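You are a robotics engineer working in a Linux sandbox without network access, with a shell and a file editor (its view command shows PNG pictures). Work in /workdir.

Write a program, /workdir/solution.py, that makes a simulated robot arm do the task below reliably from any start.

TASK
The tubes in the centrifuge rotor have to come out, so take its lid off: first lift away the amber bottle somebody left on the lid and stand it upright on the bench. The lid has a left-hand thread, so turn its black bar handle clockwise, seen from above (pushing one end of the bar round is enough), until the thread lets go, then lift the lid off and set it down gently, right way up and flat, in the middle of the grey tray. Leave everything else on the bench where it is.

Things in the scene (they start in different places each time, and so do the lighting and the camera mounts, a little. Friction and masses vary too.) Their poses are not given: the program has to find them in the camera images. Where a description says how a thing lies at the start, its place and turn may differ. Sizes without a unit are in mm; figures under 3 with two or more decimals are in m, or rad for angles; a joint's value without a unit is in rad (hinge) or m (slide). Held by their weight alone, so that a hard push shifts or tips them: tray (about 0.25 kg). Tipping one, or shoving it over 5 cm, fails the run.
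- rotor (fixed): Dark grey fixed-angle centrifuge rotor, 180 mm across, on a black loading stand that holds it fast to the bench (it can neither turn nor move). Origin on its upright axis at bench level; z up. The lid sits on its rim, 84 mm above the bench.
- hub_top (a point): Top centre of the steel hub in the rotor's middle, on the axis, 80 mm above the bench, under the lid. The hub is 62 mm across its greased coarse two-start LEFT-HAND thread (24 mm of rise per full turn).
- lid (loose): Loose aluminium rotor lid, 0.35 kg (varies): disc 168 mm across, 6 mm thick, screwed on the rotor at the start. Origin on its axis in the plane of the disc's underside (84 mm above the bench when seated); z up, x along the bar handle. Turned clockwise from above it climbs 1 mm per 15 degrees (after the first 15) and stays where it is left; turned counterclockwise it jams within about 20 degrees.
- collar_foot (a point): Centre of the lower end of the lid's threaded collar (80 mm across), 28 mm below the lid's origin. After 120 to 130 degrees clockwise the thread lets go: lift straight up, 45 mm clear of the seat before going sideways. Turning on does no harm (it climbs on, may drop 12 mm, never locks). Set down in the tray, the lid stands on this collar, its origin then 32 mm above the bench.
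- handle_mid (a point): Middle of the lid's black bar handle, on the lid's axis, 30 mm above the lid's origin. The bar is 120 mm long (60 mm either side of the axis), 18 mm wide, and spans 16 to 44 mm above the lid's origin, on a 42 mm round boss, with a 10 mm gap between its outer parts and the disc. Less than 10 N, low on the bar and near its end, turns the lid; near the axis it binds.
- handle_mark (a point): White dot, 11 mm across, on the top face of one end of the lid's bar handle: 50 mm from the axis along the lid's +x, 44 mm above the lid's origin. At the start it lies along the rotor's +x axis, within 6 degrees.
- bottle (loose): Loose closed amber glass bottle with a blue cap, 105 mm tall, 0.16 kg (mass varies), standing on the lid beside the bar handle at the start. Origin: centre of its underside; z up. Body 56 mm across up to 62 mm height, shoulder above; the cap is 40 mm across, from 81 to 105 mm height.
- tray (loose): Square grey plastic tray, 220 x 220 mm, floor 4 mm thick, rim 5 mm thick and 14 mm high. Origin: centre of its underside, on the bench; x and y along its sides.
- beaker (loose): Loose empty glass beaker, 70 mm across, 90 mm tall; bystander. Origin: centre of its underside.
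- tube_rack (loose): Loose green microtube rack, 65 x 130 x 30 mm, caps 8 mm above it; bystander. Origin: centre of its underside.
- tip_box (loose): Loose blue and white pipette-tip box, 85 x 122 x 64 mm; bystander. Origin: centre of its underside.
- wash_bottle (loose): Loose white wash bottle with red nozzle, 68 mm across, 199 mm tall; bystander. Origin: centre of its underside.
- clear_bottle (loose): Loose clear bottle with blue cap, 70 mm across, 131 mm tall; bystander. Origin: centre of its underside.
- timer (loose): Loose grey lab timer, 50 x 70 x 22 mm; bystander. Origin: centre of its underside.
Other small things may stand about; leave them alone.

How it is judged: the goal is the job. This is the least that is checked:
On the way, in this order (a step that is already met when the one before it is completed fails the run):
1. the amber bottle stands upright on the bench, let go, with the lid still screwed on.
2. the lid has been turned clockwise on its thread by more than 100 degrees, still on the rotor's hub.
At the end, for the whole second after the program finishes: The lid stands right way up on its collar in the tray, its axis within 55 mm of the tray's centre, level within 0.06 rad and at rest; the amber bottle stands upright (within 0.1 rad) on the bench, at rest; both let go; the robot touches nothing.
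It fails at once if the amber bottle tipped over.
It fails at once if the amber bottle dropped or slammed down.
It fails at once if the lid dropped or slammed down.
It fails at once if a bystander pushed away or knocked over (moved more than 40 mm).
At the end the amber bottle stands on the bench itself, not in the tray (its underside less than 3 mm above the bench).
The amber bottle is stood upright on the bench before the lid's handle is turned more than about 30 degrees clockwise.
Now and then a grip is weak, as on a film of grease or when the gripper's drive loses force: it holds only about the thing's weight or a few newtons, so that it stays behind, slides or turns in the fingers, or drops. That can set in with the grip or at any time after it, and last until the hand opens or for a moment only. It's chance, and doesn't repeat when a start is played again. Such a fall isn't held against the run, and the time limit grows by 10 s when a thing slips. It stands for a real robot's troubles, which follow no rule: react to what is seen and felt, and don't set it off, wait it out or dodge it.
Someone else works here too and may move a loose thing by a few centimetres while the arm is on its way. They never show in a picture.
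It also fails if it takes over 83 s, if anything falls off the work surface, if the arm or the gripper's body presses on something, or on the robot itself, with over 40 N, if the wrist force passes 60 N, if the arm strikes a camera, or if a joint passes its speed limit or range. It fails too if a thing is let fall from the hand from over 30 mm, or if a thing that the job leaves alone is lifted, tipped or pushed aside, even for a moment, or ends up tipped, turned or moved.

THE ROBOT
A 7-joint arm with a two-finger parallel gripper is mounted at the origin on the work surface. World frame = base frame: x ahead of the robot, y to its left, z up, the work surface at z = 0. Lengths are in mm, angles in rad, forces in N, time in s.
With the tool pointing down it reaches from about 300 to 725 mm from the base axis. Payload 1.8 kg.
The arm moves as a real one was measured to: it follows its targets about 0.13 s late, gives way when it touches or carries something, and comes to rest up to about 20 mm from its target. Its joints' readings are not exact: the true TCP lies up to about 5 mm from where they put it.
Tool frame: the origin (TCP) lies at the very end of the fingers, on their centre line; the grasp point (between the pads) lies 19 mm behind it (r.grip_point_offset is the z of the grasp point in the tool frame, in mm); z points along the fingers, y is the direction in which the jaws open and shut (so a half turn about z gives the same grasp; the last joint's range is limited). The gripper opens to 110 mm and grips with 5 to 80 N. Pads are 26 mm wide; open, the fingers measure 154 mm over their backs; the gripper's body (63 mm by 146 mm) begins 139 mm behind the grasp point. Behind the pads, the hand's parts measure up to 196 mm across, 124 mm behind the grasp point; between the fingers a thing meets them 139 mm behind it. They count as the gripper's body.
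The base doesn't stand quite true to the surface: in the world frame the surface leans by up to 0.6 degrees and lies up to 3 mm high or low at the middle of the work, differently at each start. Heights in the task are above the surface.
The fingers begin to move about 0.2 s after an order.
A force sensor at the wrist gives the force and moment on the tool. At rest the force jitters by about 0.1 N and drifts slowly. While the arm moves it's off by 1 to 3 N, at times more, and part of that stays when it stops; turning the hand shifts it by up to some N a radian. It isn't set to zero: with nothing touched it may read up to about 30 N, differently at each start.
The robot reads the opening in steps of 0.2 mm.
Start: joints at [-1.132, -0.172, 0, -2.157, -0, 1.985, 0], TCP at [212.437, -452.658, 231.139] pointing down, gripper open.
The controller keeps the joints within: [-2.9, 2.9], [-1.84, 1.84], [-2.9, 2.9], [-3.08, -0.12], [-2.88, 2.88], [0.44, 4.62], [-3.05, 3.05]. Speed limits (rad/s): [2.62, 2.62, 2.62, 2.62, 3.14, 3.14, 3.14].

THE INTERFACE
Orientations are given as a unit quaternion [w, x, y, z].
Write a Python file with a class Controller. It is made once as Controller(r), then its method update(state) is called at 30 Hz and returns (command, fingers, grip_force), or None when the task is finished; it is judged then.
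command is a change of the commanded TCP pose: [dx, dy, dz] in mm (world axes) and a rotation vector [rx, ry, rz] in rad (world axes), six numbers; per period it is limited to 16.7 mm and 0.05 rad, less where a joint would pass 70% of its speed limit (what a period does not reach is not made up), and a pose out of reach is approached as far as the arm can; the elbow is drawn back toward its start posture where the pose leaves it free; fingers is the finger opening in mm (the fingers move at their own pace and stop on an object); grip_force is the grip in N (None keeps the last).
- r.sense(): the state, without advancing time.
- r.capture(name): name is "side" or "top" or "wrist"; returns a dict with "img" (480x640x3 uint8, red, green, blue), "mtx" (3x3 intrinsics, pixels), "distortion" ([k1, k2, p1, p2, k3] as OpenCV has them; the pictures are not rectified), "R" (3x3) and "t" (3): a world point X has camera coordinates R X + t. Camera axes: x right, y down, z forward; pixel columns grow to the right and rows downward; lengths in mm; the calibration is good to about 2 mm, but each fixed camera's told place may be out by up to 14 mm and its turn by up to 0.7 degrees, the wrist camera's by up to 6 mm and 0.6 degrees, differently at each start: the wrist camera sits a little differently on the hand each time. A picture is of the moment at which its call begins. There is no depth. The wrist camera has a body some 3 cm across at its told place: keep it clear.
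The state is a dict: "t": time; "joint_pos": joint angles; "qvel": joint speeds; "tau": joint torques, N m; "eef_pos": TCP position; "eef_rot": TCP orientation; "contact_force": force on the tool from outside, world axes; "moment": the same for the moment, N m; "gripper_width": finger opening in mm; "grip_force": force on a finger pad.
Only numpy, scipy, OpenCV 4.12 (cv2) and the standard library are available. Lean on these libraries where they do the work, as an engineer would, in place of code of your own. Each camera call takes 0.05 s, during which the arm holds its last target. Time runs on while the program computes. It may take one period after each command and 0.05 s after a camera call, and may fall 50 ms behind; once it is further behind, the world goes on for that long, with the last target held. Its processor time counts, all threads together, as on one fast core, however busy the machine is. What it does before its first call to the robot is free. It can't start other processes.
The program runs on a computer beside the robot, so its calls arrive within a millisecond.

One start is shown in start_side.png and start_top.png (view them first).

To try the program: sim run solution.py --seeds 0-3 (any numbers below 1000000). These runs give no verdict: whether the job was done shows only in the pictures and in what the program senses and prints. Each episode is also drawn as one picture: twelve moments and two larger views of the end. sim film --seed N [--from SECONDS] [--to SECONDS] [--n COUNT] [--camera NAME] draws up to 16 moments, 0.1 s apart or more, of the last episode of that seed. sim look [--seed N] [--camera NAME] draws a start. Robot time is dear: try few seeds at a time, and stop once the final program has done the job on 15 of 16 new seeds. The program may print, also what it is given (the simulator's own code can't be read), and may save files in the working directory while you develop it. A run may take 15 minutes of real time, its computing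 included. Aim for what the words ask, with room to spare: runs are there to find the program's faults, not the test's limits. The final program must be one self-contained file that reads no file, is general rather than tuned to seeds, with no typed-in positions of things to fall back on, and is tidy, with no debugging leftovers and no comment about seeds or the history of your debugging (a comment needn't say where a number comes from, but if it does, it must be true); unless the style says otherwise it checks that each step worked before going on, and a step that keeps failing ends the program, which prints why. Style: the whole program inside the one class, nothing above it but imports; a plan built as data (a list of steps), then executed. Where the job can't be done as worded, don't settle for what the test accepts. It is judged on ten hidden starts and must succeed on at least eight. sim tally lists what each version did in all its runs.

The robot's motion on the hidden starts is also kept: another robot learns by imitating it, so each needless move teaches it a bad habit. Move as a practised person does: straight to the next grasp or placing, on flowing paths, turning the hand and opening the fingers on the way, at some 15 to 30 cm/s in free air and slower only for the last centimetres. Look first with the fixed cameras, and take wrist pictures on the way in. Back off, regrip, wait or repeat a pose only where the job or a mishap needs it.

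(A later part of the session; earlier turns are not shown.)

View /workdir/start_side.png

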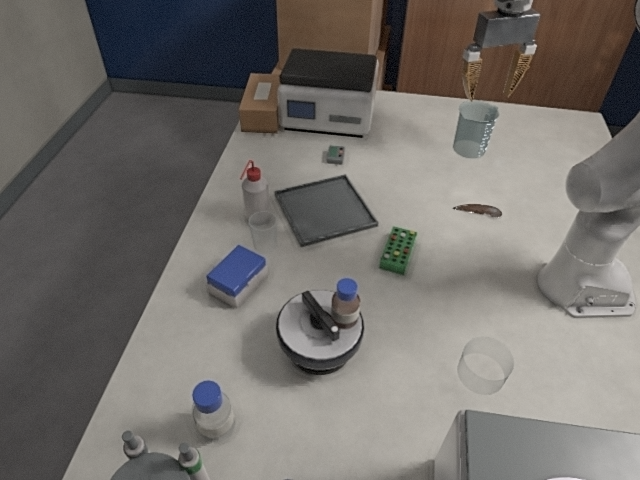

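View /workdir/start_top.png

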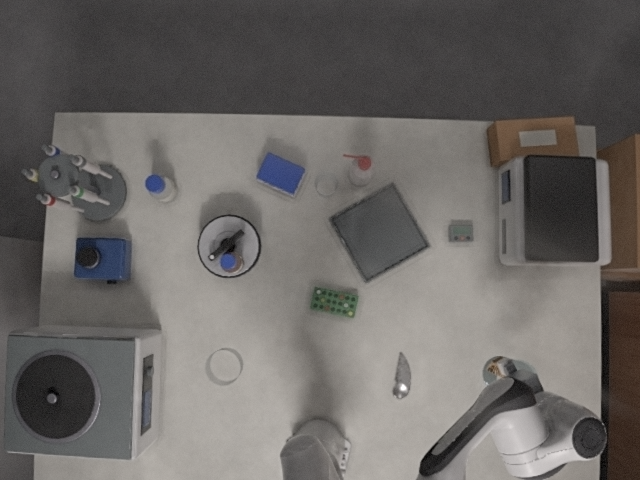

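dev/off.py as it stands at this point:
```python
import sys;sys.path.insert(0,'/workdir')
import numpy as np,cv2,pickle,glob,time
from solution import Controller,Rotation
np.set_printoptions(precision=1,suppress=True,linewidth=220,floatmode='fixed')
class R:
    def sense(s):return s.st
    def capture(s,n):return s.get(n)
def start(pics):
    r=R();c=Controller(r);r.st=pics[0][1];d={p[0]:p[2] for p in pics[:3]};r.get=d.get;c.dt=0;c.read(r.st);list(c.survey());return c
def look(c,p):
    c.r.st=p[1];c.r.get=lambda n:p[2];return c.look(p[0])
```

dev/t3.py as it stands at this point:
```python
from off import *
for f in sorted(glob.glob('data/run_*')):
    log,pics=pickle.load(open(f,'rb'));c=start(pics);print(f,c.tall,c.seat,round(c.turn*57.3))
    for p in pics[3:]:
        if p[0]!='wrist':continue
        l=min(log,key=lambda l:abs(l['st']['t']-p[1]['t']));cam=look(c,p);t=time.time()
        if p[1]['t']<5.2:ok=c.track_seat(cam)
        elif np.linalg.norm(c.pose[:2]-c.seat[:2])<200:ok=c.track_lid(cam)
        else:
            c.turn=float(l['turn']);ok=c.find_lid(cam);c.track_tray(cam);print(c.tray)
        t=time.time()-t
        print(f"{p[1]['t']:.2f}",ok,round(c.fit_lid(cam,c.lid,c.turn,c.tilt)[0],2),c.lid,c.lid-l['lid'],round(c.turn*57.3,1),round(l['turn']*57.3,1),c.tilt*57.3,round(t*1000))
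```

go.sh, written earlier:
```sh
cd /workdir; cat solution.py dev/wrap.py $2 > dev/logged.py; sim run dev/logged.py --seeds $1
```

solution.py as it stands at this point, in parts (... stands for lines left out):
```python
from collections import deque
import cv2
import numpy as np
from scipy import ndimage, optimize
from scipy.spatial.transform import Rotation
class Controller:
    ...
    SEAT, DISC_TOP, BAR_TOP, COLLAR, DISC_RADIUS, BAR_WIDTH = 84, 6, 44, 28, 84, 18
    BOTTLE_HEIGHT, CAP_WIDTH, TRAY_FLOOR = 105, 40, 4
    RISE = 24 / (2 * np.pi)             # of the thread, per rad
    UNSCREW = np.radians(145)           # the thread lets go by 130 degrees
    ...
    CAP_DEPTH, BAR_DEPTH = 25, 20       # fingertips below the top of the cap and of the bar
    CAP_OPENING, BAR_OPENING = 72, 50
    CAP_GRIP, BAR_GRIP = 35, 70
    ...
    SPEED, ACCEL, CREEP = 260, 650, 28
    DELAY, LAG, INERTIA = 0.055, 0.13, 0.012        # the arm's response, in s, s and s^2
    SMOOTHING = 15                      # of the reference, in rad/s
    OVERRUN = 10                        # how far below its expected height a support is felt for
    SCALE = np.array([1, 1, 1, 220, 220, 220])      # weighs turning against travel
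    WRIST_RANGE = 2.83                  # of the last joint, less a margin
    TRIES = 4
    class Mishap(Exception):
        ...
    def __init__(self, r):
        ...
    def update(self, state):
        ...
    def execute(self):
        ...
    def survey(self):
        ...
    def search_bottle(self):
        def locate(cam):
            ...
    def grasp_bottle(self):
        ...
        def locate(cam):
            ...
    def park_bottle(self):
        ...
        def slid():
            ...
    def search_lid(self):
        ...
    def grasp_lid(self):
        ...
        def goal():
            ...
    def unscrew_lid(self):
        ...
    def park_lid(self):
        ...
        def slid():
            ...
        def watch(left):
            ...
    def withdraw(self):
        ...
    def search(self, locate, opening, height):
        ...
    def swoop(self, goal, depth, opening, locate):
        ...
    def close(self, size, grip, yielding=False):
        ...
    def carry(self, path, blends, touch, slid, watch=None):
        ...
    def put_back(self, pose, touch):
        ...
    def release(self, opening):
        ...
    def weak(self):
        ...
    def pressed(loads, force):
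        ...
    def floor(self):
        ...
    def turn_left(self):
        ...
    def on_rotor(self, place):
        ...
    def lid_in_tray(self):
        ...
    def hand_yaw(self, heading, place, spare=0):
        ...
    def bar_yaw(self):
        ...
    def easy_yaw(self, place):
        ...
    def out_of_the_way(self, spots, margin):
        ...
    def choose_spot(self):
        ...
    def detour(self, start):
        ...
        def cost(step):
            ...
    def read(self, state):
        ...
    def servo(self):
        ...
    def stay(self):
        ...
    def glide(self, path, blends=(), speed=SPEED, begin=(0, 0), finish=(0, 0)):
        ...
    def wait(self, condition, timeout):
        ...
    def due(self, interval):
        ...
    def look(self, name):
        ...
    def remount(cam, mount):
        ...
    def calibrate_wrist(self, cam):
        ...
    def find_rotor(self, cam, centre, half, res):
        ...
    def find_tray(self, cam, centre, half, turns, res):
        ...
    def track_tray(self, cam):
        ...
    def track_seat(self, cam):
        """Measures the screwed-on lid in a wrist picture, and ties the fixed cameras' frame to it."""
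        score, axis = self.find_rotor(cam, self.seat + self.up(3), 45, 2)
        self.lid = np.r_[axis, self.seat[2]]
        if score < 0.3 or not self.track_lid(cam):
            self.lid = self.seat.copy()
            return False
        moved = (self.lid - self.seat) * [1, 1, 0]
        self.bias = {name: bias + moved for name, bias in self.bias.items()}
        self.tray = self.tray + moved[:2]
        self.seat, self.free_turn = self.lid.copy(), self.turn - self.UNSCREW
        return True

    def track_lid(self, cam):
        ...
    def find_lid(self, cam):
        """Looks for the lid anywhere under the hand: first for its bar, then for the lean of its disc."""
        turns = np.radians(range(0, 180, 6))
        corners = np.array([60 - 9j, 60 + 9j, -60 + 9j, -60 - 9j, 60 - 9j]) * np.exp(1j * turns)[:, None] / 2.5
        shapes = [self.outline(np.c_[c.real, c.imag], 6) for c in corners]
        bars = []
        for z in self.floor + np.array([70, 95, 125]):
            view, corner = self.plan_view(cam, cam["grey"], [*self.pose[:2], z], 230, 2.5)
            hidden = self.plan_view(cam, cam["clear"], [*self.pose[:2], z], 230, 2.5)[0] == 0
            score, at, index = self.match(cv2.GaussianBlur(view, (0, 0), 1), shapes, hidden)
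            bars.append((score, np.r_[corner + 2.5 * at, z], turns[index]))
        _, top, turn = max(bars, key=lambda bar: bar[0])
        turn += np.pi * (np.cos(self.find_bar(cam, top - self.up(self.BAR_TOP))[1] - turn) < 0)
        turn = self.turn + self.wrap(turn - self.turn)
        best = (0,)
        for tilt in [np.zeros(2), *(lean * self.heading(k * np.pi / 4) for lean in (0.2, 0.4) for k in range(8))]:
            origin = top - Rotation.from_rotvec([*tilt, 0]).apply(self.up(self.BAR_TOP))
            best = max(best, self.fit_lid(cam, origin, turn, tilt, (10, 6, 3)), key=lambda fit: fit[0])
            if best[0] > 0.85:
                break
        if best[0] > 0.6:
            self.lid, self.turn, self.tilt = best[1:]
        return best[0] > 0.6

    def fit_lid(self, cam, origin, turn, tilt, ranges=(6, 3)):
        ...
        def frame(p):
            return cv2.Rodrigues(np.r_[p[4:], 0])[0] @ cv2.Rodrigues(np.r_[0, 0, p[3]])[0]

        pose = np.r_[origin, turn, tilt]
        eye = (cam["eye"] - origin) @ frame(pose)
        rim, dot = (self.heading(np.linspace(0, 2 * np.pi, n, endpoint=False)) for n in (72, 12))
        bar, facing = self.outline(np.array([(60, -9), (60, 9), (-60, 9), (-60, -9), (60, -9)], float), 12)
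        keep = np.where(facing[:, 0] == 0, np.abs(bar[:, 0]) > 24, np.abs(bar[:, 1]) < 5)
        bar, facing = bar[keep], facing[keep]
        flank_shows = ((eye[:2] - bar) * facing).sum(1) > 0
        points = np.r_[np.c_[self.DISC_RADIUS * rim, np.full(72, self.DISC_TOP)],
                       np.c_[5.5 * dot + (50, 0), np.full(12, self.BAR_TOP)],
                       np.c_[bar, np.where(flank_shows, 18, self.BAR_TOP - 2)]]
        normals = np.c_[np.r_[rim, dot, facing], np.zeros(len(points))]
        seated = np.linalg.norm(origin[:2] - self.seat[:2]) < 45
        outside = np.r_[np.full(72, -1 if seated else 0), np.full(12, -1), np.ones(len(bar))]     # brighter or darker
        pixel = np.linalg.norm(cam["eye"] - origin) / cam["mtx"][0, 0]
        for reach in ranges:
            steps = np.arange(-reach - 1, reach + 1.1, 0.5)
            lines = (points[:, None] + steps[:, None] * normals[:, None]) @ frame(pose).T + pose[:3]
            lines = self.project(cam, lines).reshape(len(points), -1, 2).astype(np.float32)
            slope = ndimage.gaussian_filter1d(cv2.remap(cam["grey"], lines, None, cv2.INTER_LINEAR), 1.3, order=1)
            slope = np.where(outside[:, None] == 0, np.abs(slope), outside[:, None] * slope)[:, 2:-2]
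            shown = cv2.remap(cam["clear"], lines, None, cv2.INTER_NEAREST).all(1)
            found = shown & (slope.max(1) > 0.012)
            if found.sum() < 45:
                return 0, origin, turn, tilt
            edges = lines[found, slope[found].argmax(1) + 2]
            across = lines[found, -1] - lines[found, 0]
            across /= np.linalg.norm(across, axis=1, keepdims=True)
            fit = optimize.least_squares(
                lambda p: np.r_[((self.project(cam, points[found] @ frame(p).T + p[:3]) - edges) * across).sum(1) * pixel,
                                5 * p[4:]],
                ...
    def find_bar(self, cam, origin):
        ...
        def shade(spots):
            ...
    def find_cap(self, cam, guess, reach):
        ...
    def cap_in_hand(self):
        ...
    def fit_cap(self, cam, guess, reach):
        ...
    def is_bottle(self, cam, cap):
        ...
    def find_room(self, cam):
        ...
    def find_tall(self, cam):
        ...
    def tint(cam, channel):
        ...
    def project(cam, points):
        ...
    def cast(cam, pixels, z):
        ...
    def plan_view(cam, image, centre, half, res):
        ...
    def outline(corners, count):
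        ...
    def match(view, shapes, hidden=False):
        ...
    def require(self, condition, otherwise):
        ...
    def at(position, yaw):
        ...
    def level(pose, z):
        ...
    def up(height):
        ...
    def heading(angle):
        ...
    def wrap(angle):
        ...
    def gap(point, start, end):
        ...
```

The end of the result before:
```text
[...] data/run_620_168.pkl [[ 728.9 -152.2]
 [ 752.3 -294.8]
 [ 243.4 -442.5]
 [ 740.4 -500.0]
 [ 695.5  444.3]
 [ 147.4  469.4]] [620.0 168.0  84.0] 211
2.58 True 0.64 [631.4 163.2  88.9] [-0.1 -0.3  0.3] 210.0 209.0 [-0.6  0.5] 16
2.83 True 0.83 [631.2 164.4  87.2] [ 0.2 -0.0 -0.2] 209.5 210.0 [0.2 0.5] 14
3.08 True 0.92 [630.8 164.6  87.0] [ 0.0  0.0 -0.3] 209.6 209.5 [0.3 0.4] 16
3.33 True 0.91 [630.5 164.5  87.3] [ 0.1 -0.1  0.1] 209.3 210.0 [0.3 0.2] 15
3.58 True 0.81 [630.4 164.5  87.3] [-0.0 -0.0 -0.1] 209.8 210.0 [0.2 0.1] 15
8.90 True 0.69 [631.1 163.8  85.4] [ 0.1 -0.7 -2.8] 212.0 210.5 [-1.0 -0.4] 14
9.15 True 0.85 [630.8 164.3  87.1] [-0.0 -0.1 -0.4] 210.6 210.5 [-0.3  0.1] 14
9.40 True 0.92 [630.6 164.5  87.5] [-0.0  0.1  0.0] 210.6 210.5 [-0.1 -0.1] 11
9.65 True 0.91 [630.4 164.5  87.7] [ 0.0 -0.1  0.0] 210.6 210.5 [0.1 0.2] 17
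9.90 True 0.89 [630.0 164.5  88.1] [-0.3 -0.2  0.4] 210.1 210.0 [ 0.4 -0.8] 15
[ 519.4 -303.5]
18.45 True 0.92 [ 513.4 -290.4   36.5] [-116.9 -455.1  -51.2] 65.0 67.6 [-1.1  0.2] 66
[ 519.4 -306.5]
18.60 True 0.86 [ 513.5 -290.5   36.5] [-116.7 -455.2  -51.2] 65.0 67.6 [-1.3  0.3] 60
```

```bash
cd /workdir; cat > dev/t4.py <<'E'
from off import *
out=[]
for f in sorted(glob.glob('data/run_*')):
    log,pics=pickle.load(open(f,'rb'));c=start(pics);cam=look(c,pics[-1]);l=log[-1];c.seat=l['seat']
    r=c.fit_lid(cam,np.r_[c.pose[:2],c.floor+32],float(l['turn']),np.zeros(2));print(f,r)
    out.append(cam['img'][...,::-1])
out.append(out[0]*0)
cv2.imwrite('a.png',np.vstack([np.hstack(out[:3]),np.hstack(out[3:6])]))
E
OMP_NUM_THREADS=1 python3 dev/t4.py
```

View /workdir/a.png

```text
data/run_413_-273.pkl (np.float64(0.8421052631578947), array([588.2,  89.0,  32.5]), np.float64(2.0739534444250056), array([-0.0, -0.0]))
data/run_467_297.pkl (np.float64(0.8865979381443299), array([ 517.6, -112.7,   34.0]), np.float64(0.7933476285411796), array([ 0.0, -0.0]))
data/run_482_-246.pkl (np.float64(0.8947368421052632), array([547.2, 178.6,  29.7]), np.float64(-2.019254204177282), array([ 0.0, -0.0]))
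data/run_587_-279.pkl (0, array([ 608.6, -277.2,   33.6]), 2.731440279371126, array([0.0, 0.0]))
data/run_620_168.pkl (np.float64(0.9263157894736842), array([ 513.6, -290.6,   36.5]), np.float64(1.13610359709085), array([-0.0,  0.0]))
```

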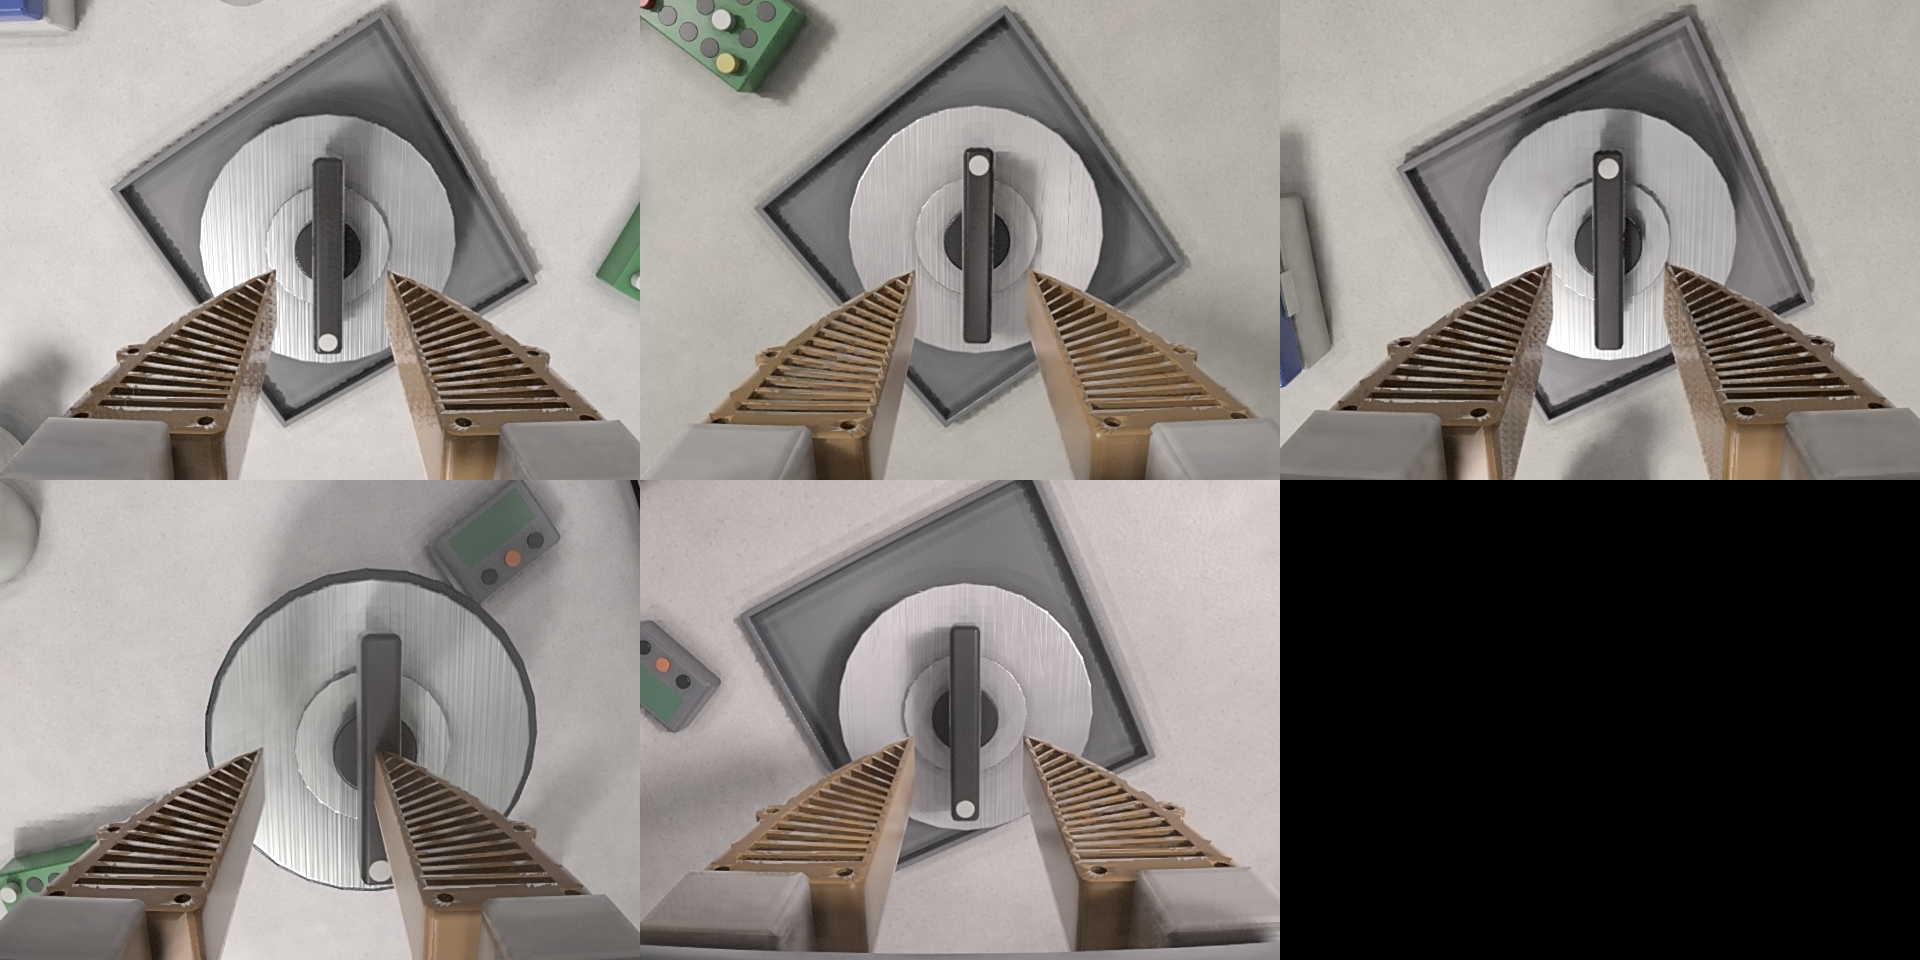

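```bash
cd /workdir; cat > dev/ed.py <<'E'
class Ed:
    def __init__(s,f='/workdir/solution.py'):s.f=f;s.s=open(f).read()
    def between(s,a,b,new):
        assert s.s.count(a)==1,a
        i=s.s.index(a);j=s.s.index(b,i);s.s=s.s[:i]+new+s.s[j:]
    def rep(s,a,b):
        assert s.s.count(a)==1,(a,s.s.count(a))
        s.s=s.s.replace(a,b)
    def save(s):open(s.f,'w').write(s.s)
E
cd dev; python3 - <<'E'
from ed import Ed
e=Ed()
e.between('''        turns = np.radians(range(0, 180, 6))''','''        best = (0,)''','''        turns = np.radians(range(0, 360, 6))
        bar, facing = self.outline(np.array([(60, -9), (60, 9), (-60, 9), (-60, -9), (60, -9)]), 4)
        dot = self.heading(np.arange(8) * np.pi / 4)
        spins = Rotation.from_euler("z", turns).as_matrix()[:, :2, :2]
        shapes = [(np.r_[bar, 5 * dot + (50, 0)] @ spin.T / 2.5, np.r_[facing, -dot] @ spin.T) for spin in spins]
        bars = []
        for z in self.floor + np.array([70, 95, 125]):
            view, corner = self.plan_view(cam, cam["grey"], [*self.pose[:2], z], 230, 2.5)
            hidden = self.plan_view(cam, cam["clear"], [*self.pose[:2], z], 230, 2.5)[0] == 0
            score, at, index = self.match(cv2.GaussianBlur(view, (0, 0), 0.8), shapes, hidden)
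            bars.append((score, np.r_[corner + 2.5 * at, z], turns[index]))
        _, top, turn = max(bars, key=lambda bar: bar[0])
        turn = self.turn + self.wrap(turn - self.turn)
''')
e.rep("5 * p[4:]]","40 * p[4:]]")
e.rep("moved = (self.lid - self.seat) * [1, 1, 0]","moved = self.lid - self.seat")
e.save()
E
cd ..; OMP_NUM_THREADS=1 python3 dev/t3.py | grep -v '^ ' | awk '!/^1[1-7]\.[0-9]+ True 0.[0-9]+ \[ (599|600)/' | cut -c1-120; bash dev/go.sh 5-8
```

```text
data/run_413_-273.pkl [[ 820.4 -184.6]
2.02 True 0.89 [ 403.7 -277.7   81.3] [-0.0 -0.1 -0.3] 263.9 263.0 [ 0.3 -0.2] 25
2.27 True 0.93 [ 403.6 -277.7   81.3] [-0.1 -0.1  0.1] 263.8 263.0 [ 0.4 -0.3] 23
2.52 True 0.86 [ 403.7 -277.4   81.2] [-0.1 -0.0  0.2] 264.0 263.0 [ 0.5 -0.2] 22
2.77 True 0.84 [ 403.7 -277.5   80.9] [-0.1 -0.1  0.1] 263.9 263.0 [ 0.6 -0.4] 23
3.02 True 0.79 [ 403.4 -277.4   80.6] [-0.1 -0.1  0.6] 263.7 263.5 [ 0.5 -0.4] 24
6.97 False 0.48 [ 403.4 -277.4   80.6] [-0.1 -0.1  0.6] 263.7 263.5 [ 0.5 -0.4] 24
7.22 True 0.68 [ 401.9 -277.1   80.4] [ 2.0 -0.0  3.6] 263.6 268.5 [ 1.2 -0.6] 23
7.47 True 0.82 [ 402.3 -277.2   80.9] [ 0.3 -0.0  0.6] 265.4 99.5 [0.9 0.2] 27
7.72 True 0.8 [ 402.5 -277.4   81.3] [-0.1 -0.1  0.6] 263.6 262.5 [ 0.6 -0.6] 26
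7.97 True 0.8 [ 402.9 -277.6   81.5] [-0.1 -0.1  0.7] 263.8 263.0 [ 0.8 -0.9] 26
[588.4  92.6]
16.45 True 0.86 [588.2  89.1  32.2] [185.2 366.5 -48.5] 119.2 121.3 [-0.3  0.2] 143
[585.4  89.6]
16.60 True 0.89 [588.3  89.1  32.1] [185.3 366.5 -48.7] 119.2 121.3 [-0.5  0.2] 142
data/run_467_297.pkl [[ 792.7   -0.2]
3.48 True 0.73 [461.5 292.5  87.8] [ 0.2  0.2 -0.8] 191.1 191.0 [ 0.3 -0.2] 24
3.73 True 0.8 [461.4 292.5  87.9] [ 0.1  0.2 -0.9] 191.2 191.0 [ 0.6 -0.2] 22
3.98 True 0.83 [461.5 292.5  88.1] [ 0.0  0.2 -1.0] 191.3 191.5 [ 0.6 -0.4] 18
4.23 True 0.82 [461.6 292.3  89.0] [ 0.0  0.0 -0.4] 191.2 192.0 [ 0.4 -0.3] 21
4.48 True 0.81 [461.3 292.7  88.7] [-0.1  0.0 -0.5] 191.4 191.5 [ 0.4 -0.6] 24
8.70 False 0 [461.3 292.7  88.7] [-0.1  0.0 -0.5] 191.4 191.5 [ 0.4 -0.6] 2
8.95 False 0 [461.3 292.7  88.7] [-0.1  0.0 -0.5] 191.4 191.5 [ 0.4 -0.6] 2
9.20 True 0.66 [461.2 292.5  90.3] [ 0.0 -0.0  0.2] 196.4 193.0 [ 0.0 -0.1] 21
9.45 True 0.81 [461.0 292.7  89.7] [-0.0 -0.0 -0.1] 191.4 192.0 [ 0.3 -0.2] 22
9.70 True 0.88 [460.8 292.8  89.3] [-0.1  0.0 -0.3] 191.7 192.0 [ 0.1 -0.5] 25
[ 515.3 -113.3]
17.33 True 0.94 [ 517.5 -112.7   33.9] [  56.6 -405.5  -55.7] 45.3 47.2 [0.4 0.1] 138
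[ 515.3 -113.3]
17.48 True 0.92 [ 517.6 -112.7   34.2] [  56.8 -405.5  -55.4] 45.5 47.2 [0.5 0.1] 145
data/run_482_-246.pkl [[ 770.4 -169.7]
1.25 True 0.72 [ 485.0 -236.0   82.5] [ 0.1 -0.1  0.1] 29.2 29.5 [0.0 0.1] 25
1.50 True 0.66 [ 484.8 -235.6   81.4] [-0.1  0.0 -0.3] 28.3 29.0 [0.5 0.1] 21
1.75 True 0.91 [ 484.4 -235.3   80.8] [-0.1  0.0 -0.1] 27.9 28.5 [-0.3 -0.7] 27
2.00 True 0.91 [ 484.0 -235.6   80.1] [-0.2  0.0 -0.2] 27.7 28.5 [-0.5 -0.6] 21
2.25 True 0.76 [ 484.2 -235.9   81.3] [ 0.1 -0.3  0.7] 30.2 28.0 [1.4 0.3] 28
6.50 True 0.54 [ 484.6 -236.2   80.3] [ 0.5 -0.5 -0.3] 28.0 28.0 [-0.0 -0.1] 21
6.75 True 0.88 [ 484.6 -235.7   81.2] [ 0.0 -0.0  0.0] 27.4 27.5 [ 0.1 -0.2] 25
7.00 True 0.97 [ 484.3 -235.8   80.7] [-0.2 -0.0 -0.4] 27.7 28.0 [-0.3 -0.6] 22
7.25 True 0.9 [ 484.2 -236.0   80.9] [ 0.0 -0.3  0.2] 29.3 28.0 [ 0.7 -0.0] 22
7.50 True 0.88 [ 483.8 -235.6   80.8] [-0.2  0.0  0.4] 28.1 29.0 [-0.0 -0.5] 24
[543.2 179.1]
15.58 True 0.89 [547.1 178.5  29.8] [ 63.1 414.2 -50.7] -115.6 -112.7 [ 0.6 -1.2] 143
[543.2 179.1]
15.73 True 0.89 [547.2 178.5  29.8] [ 63.2 414.2 -50.6] -115.8 -112.7 [ 0.6 -1.3] 135
data/run_587_-279.pkl [[ 789.4 -103.3]
1.28 True 0.57 [ 599.8 -305.5   87.9] [ 12.8 -26.5   3.9] 157.0 158.5 [-0.1  0.1] 23
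1.53 True 0.87 [ 600.0 -304.6   85.0] [-0.0 -0.1  0.3] 157.1 157.0 [0.0 0.2] 25
1.78 True 0.94 [ 599.8 -304.8   85.1] [-0.0 -0.1  0.1] 157.0 157.0 [ 0.1 -0.0] 24
2.03 True 0.93 [ 599.4 -304.8   85.1] [ 0.1 -0.1  0.0] 157.0 157.0 [0.2 0.1] 21
2.28 True 0.83 [ 599.2 -304.9   85.5] [-0.0 -0.1  0.3] 157.3 157.5 [-0.0 -0.2] 22
6.23 True 0.62 [ 600.1 -304.4   84.3] [-0.1  0.1 -0.2] 157.2 157.0 [0.0 0.3] 19
6.48 True 0.84 [ 599.9 -304.7   84.4] [-0.1 -0.0 -0.3] 157.1 157.5 [0.3 0.1] 20
6.73 True 0.91 [ 599.8 -304.9   85.2] [ 0.1 -0.1  0.3] 157.4 157.0 [0.2 0.0] 20
6.98 True 0.89 [ 599.3 -305.0   85.5] [0.0 0.0 0.1] 157.6 157.0 [0.1 0.1] 24
7.23 True 0.95 [ 598.9 -305.0   85.8] [-0.2  0.2  0.5] 157.9 157.5 [-0.7 -0.7] 21
8.48 True 0.76 [ 598.2 -307.2   86.9] [-0.3 -0.0  0.9] 156.7 157.5 [-1.3 -3.1] 24
8.73 True 0.82 [ 597.8 -305.4   86.3] [-0.2  0.2  0.8] 157.0 157.0 [-1.0 -1.3] 23
8.98 True 0.86 [ 597.9 -305.4   86.1] [-0.2  0.1  0.7] 157.4 157.0 [-0.6 -2.0] 29
9.23 True 0.89 [ 597.8 -305.3   85.9] [-0.2  0.1  0.6] 157.7 157.5 [-0.6 -0.8] 26
9.48 True 0.96 [ 597.8 -305.2   85.9] [-0.2  0.1  0.7] 157.5 157.5 [-0.4 -1.0] 23
9.73 True 0.95 [ 597.7 -305.1   85.7] [-0.2  0.2  0.6] 157.9 157.5 [-0.7 -0.8] 25
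data/run_620_168.pkl [[ 728.9 -152.2]
2.58 True 0.64 [631.5 163.1  89.2] [-0.0 -0.3  0.6] 209.9 209.0 [-0.4  0.3] 27
2.83 True 0.83 [631.1 164.4  87.3] [ 0.1 -0.0 -0.1] 209.6 210.0 [0.0 0.5] 23
3.08 True 0.91 [630.8 164.6  87.1] [ 0.0  0.0 -0.3] 209.5 209.5 [0.3 0.4] 23
3.33 True 0.91 [630.5 164.6  87.3] [ 0.1 -0.1  0.2] 209.3 210.0 [0.4 0.1] 25
3.58 True 0.8 [630.4 164.5  87.4] [-0.0 -0.0 -0.0] 209.8 210.0 [0.2 0.1] 24
8.90 True 0.69 [631.0 164.1  86.4] [ 0.1 -0.5 -1.8] 211.6 210.5 [-0.7 -0.4] 19
9.15 True 0.88 [630.8 164.3  87.1] [-0.0 -0.1 -0.5] 210.7 210.5 [-0.4 -0.1] 22
9.40 True 0.92 [630.6 164.5  87.5] [-0.1  0.1 -0.0] 210.6 210.5 [-0.1 -0.1] 21
9.65 True 0.91 [630.4 164.5  87.8] [ 0.0 -0.0  0.1] 210.4 210.5 [-0.0  0.0] 23
9.90 True 0.95 [630.0 164.4  88.2] [-0.3 -0.2  0.5] 210.1 210.0 [ 0.4 -0.8] 26
[ 519.4 -303.5]
18.45 True 0.89 [ 513.4 -290.4   36.3] [-116.8 -455.1  -51.4] 65.1 67.6 [-0.9  0.1] 132
[ 519.4 -306.5]
18.60 True 0.89 [ 513.5 -290.5   36.4] [-116.7 -455.1  -51.3] 65.0 67.6 [-0.8  0.1] 99
seed 5: ran (25.44 s, 0.34 s of it while the program computed)
  peaks (forces smoothed over 0.04 s; joint_speed as a share of its limit): {'wrist_N': 16.0, 'joint_speed': 0.46}
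  printed:
      0.2 s  done: survey the bench
      4.3 s  done: grasp the bottle
      7.8 s  done: stand the bottle on the bench
     10.4 s  done: grasp the lid
     12.9 s  done: unscrew the lid
     13.7 s  could not set the lid in the tray: the grip is weak
     15.0 s  done: find the lid
     16.2 s  done: grasp the lid
     17.2 s  could not set the lid in the tray: the grip is weak
     18.4 s  done: find the lid
     19.6 s  done: grasp the lid
     20.6 s  could not set the lid in the tray: the grip is weak
     21.8 s  done: find the lid
     23.0 s  done: grasp the lid
     24.0 s  could not set the lid in the tray: the grip is weak
    Giving up: 'set the lid in the tray' failed 4 times.
    /workdir/data/run_584_-261.pkl
seed 6: ran (39.77 s, 2.9 s of it while the program computed)
  peaks (forces smoothed over 0.04 s; joint_speed as a share of its limit): {'wrist_N': 13.65, 'joint_speed': 0.41}
  printed:
      0.3 s  done: survey the bench
      4.9 s  done: grasp the bottle
      5.2 s  could not stand the bottle on the bench: the grip is weak
      6.3 s  done: find the bottle
      7.7 s  done: grasp the bottle
      8.0 s  could not stand the bottle on the bench: the grip is weak
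      9.1 s  done: find the bottle
     10.5 s  done: grasp the bottle
     14.3 s  done: stand the bottle on the bench
     17.3 s  done: grasp the lid
     19.9 s  done: unscrew the lid
     20.4 s  could not set the lid in the tray: the grip is weak
     23.5 s  done: find the lid
     25.5 s  done: grasp the lid
     26.5 s  could not set the lid in the tray: the grip is weak
     29.6 s  done: find the lid
     31.5 s  done: grasp the lid
     32.5 s  could not set the lid in the tray: the grip is weak
     35.4 s  done: find the lid
     37.4 s  done: grasp the lid
     38.3 s  could not set the lid in the tray: the grip is weak
    Giving up: 'set the lid in the tray' failed 4 times.
    /workdir/data/run_482_276.pkl
seed 7: ran (25.8 s, 0.45 s of it while the program computed)
  peaks (forces smoothed over 0.04 s; joint_speed as a share of its limit): {'wrist_N': 8.34, 'joint_speed': 0.41}
  printed:
      0.3 s  done: survey the bench
      5.6 s  done: grasp the bottle
      9.3 s  done: stand the bottle on the bench
     12.2 s  done: grasp the lid
     14.8 s  done: unscrew the lid
     15.7 s  could not set the lid in the tray: the grip is weak
     17.1 s  done: find the lid
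     18.4 s  done: grasp the lid
     23.4 s  done: set the lid in the tray
    The lid stands 10 mm from the tray's centre.
     24.3 s  done: withdraw and check the lid
    /workdir/data/run_515_294.pkl
seed 8: ran (24.81 s, 0.38 s of it while the program computed)
  peaks (forces smoothed over 0.04 s; joint_speed as a share of its limit): {'wrist_N': 16.89, 'joint_speed': 0.41}
  printed:
      0.2 s  done: survey the bench
      4.4 s  done: grasp the bottle
      7.1 s  done: stand the bottle on the bench
      9.8 s  done: grasp the lid
     12.2 s  done: unscrew the lid
     13.1 s  could not set the lid in the tray: the grip is weak
     14.3 s  done: find the lid
     15.6 s  done: grasp the lid
     16.5 s  could not set the lid in the tray: the grip is weak
     17.8 s  done: find the lid
     19.0 s  done: grasp the lid
     20.0 s  could not set the lid in the tray: the grip is weak
     21.2 s  done: find the lid
     22.4 s  done: grasp the lid
     23.4 s  could not set the lid in the tray: the grip is weak
    Giving up: 'set the lid in the tray' failed 4 times.
    /workdir/data/run_521_189.pkl
seed 5 drawn, picture: /workdir/pics/film_14_5.png
seed 6 drawn, picture: /workdir/pics/film_14_6.png
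seed 7 drawn, picture: /workdir/pics/film_14_7.png
seed 8 drawn, picture: /workdir/pics/film_14_8.png
4 run
```

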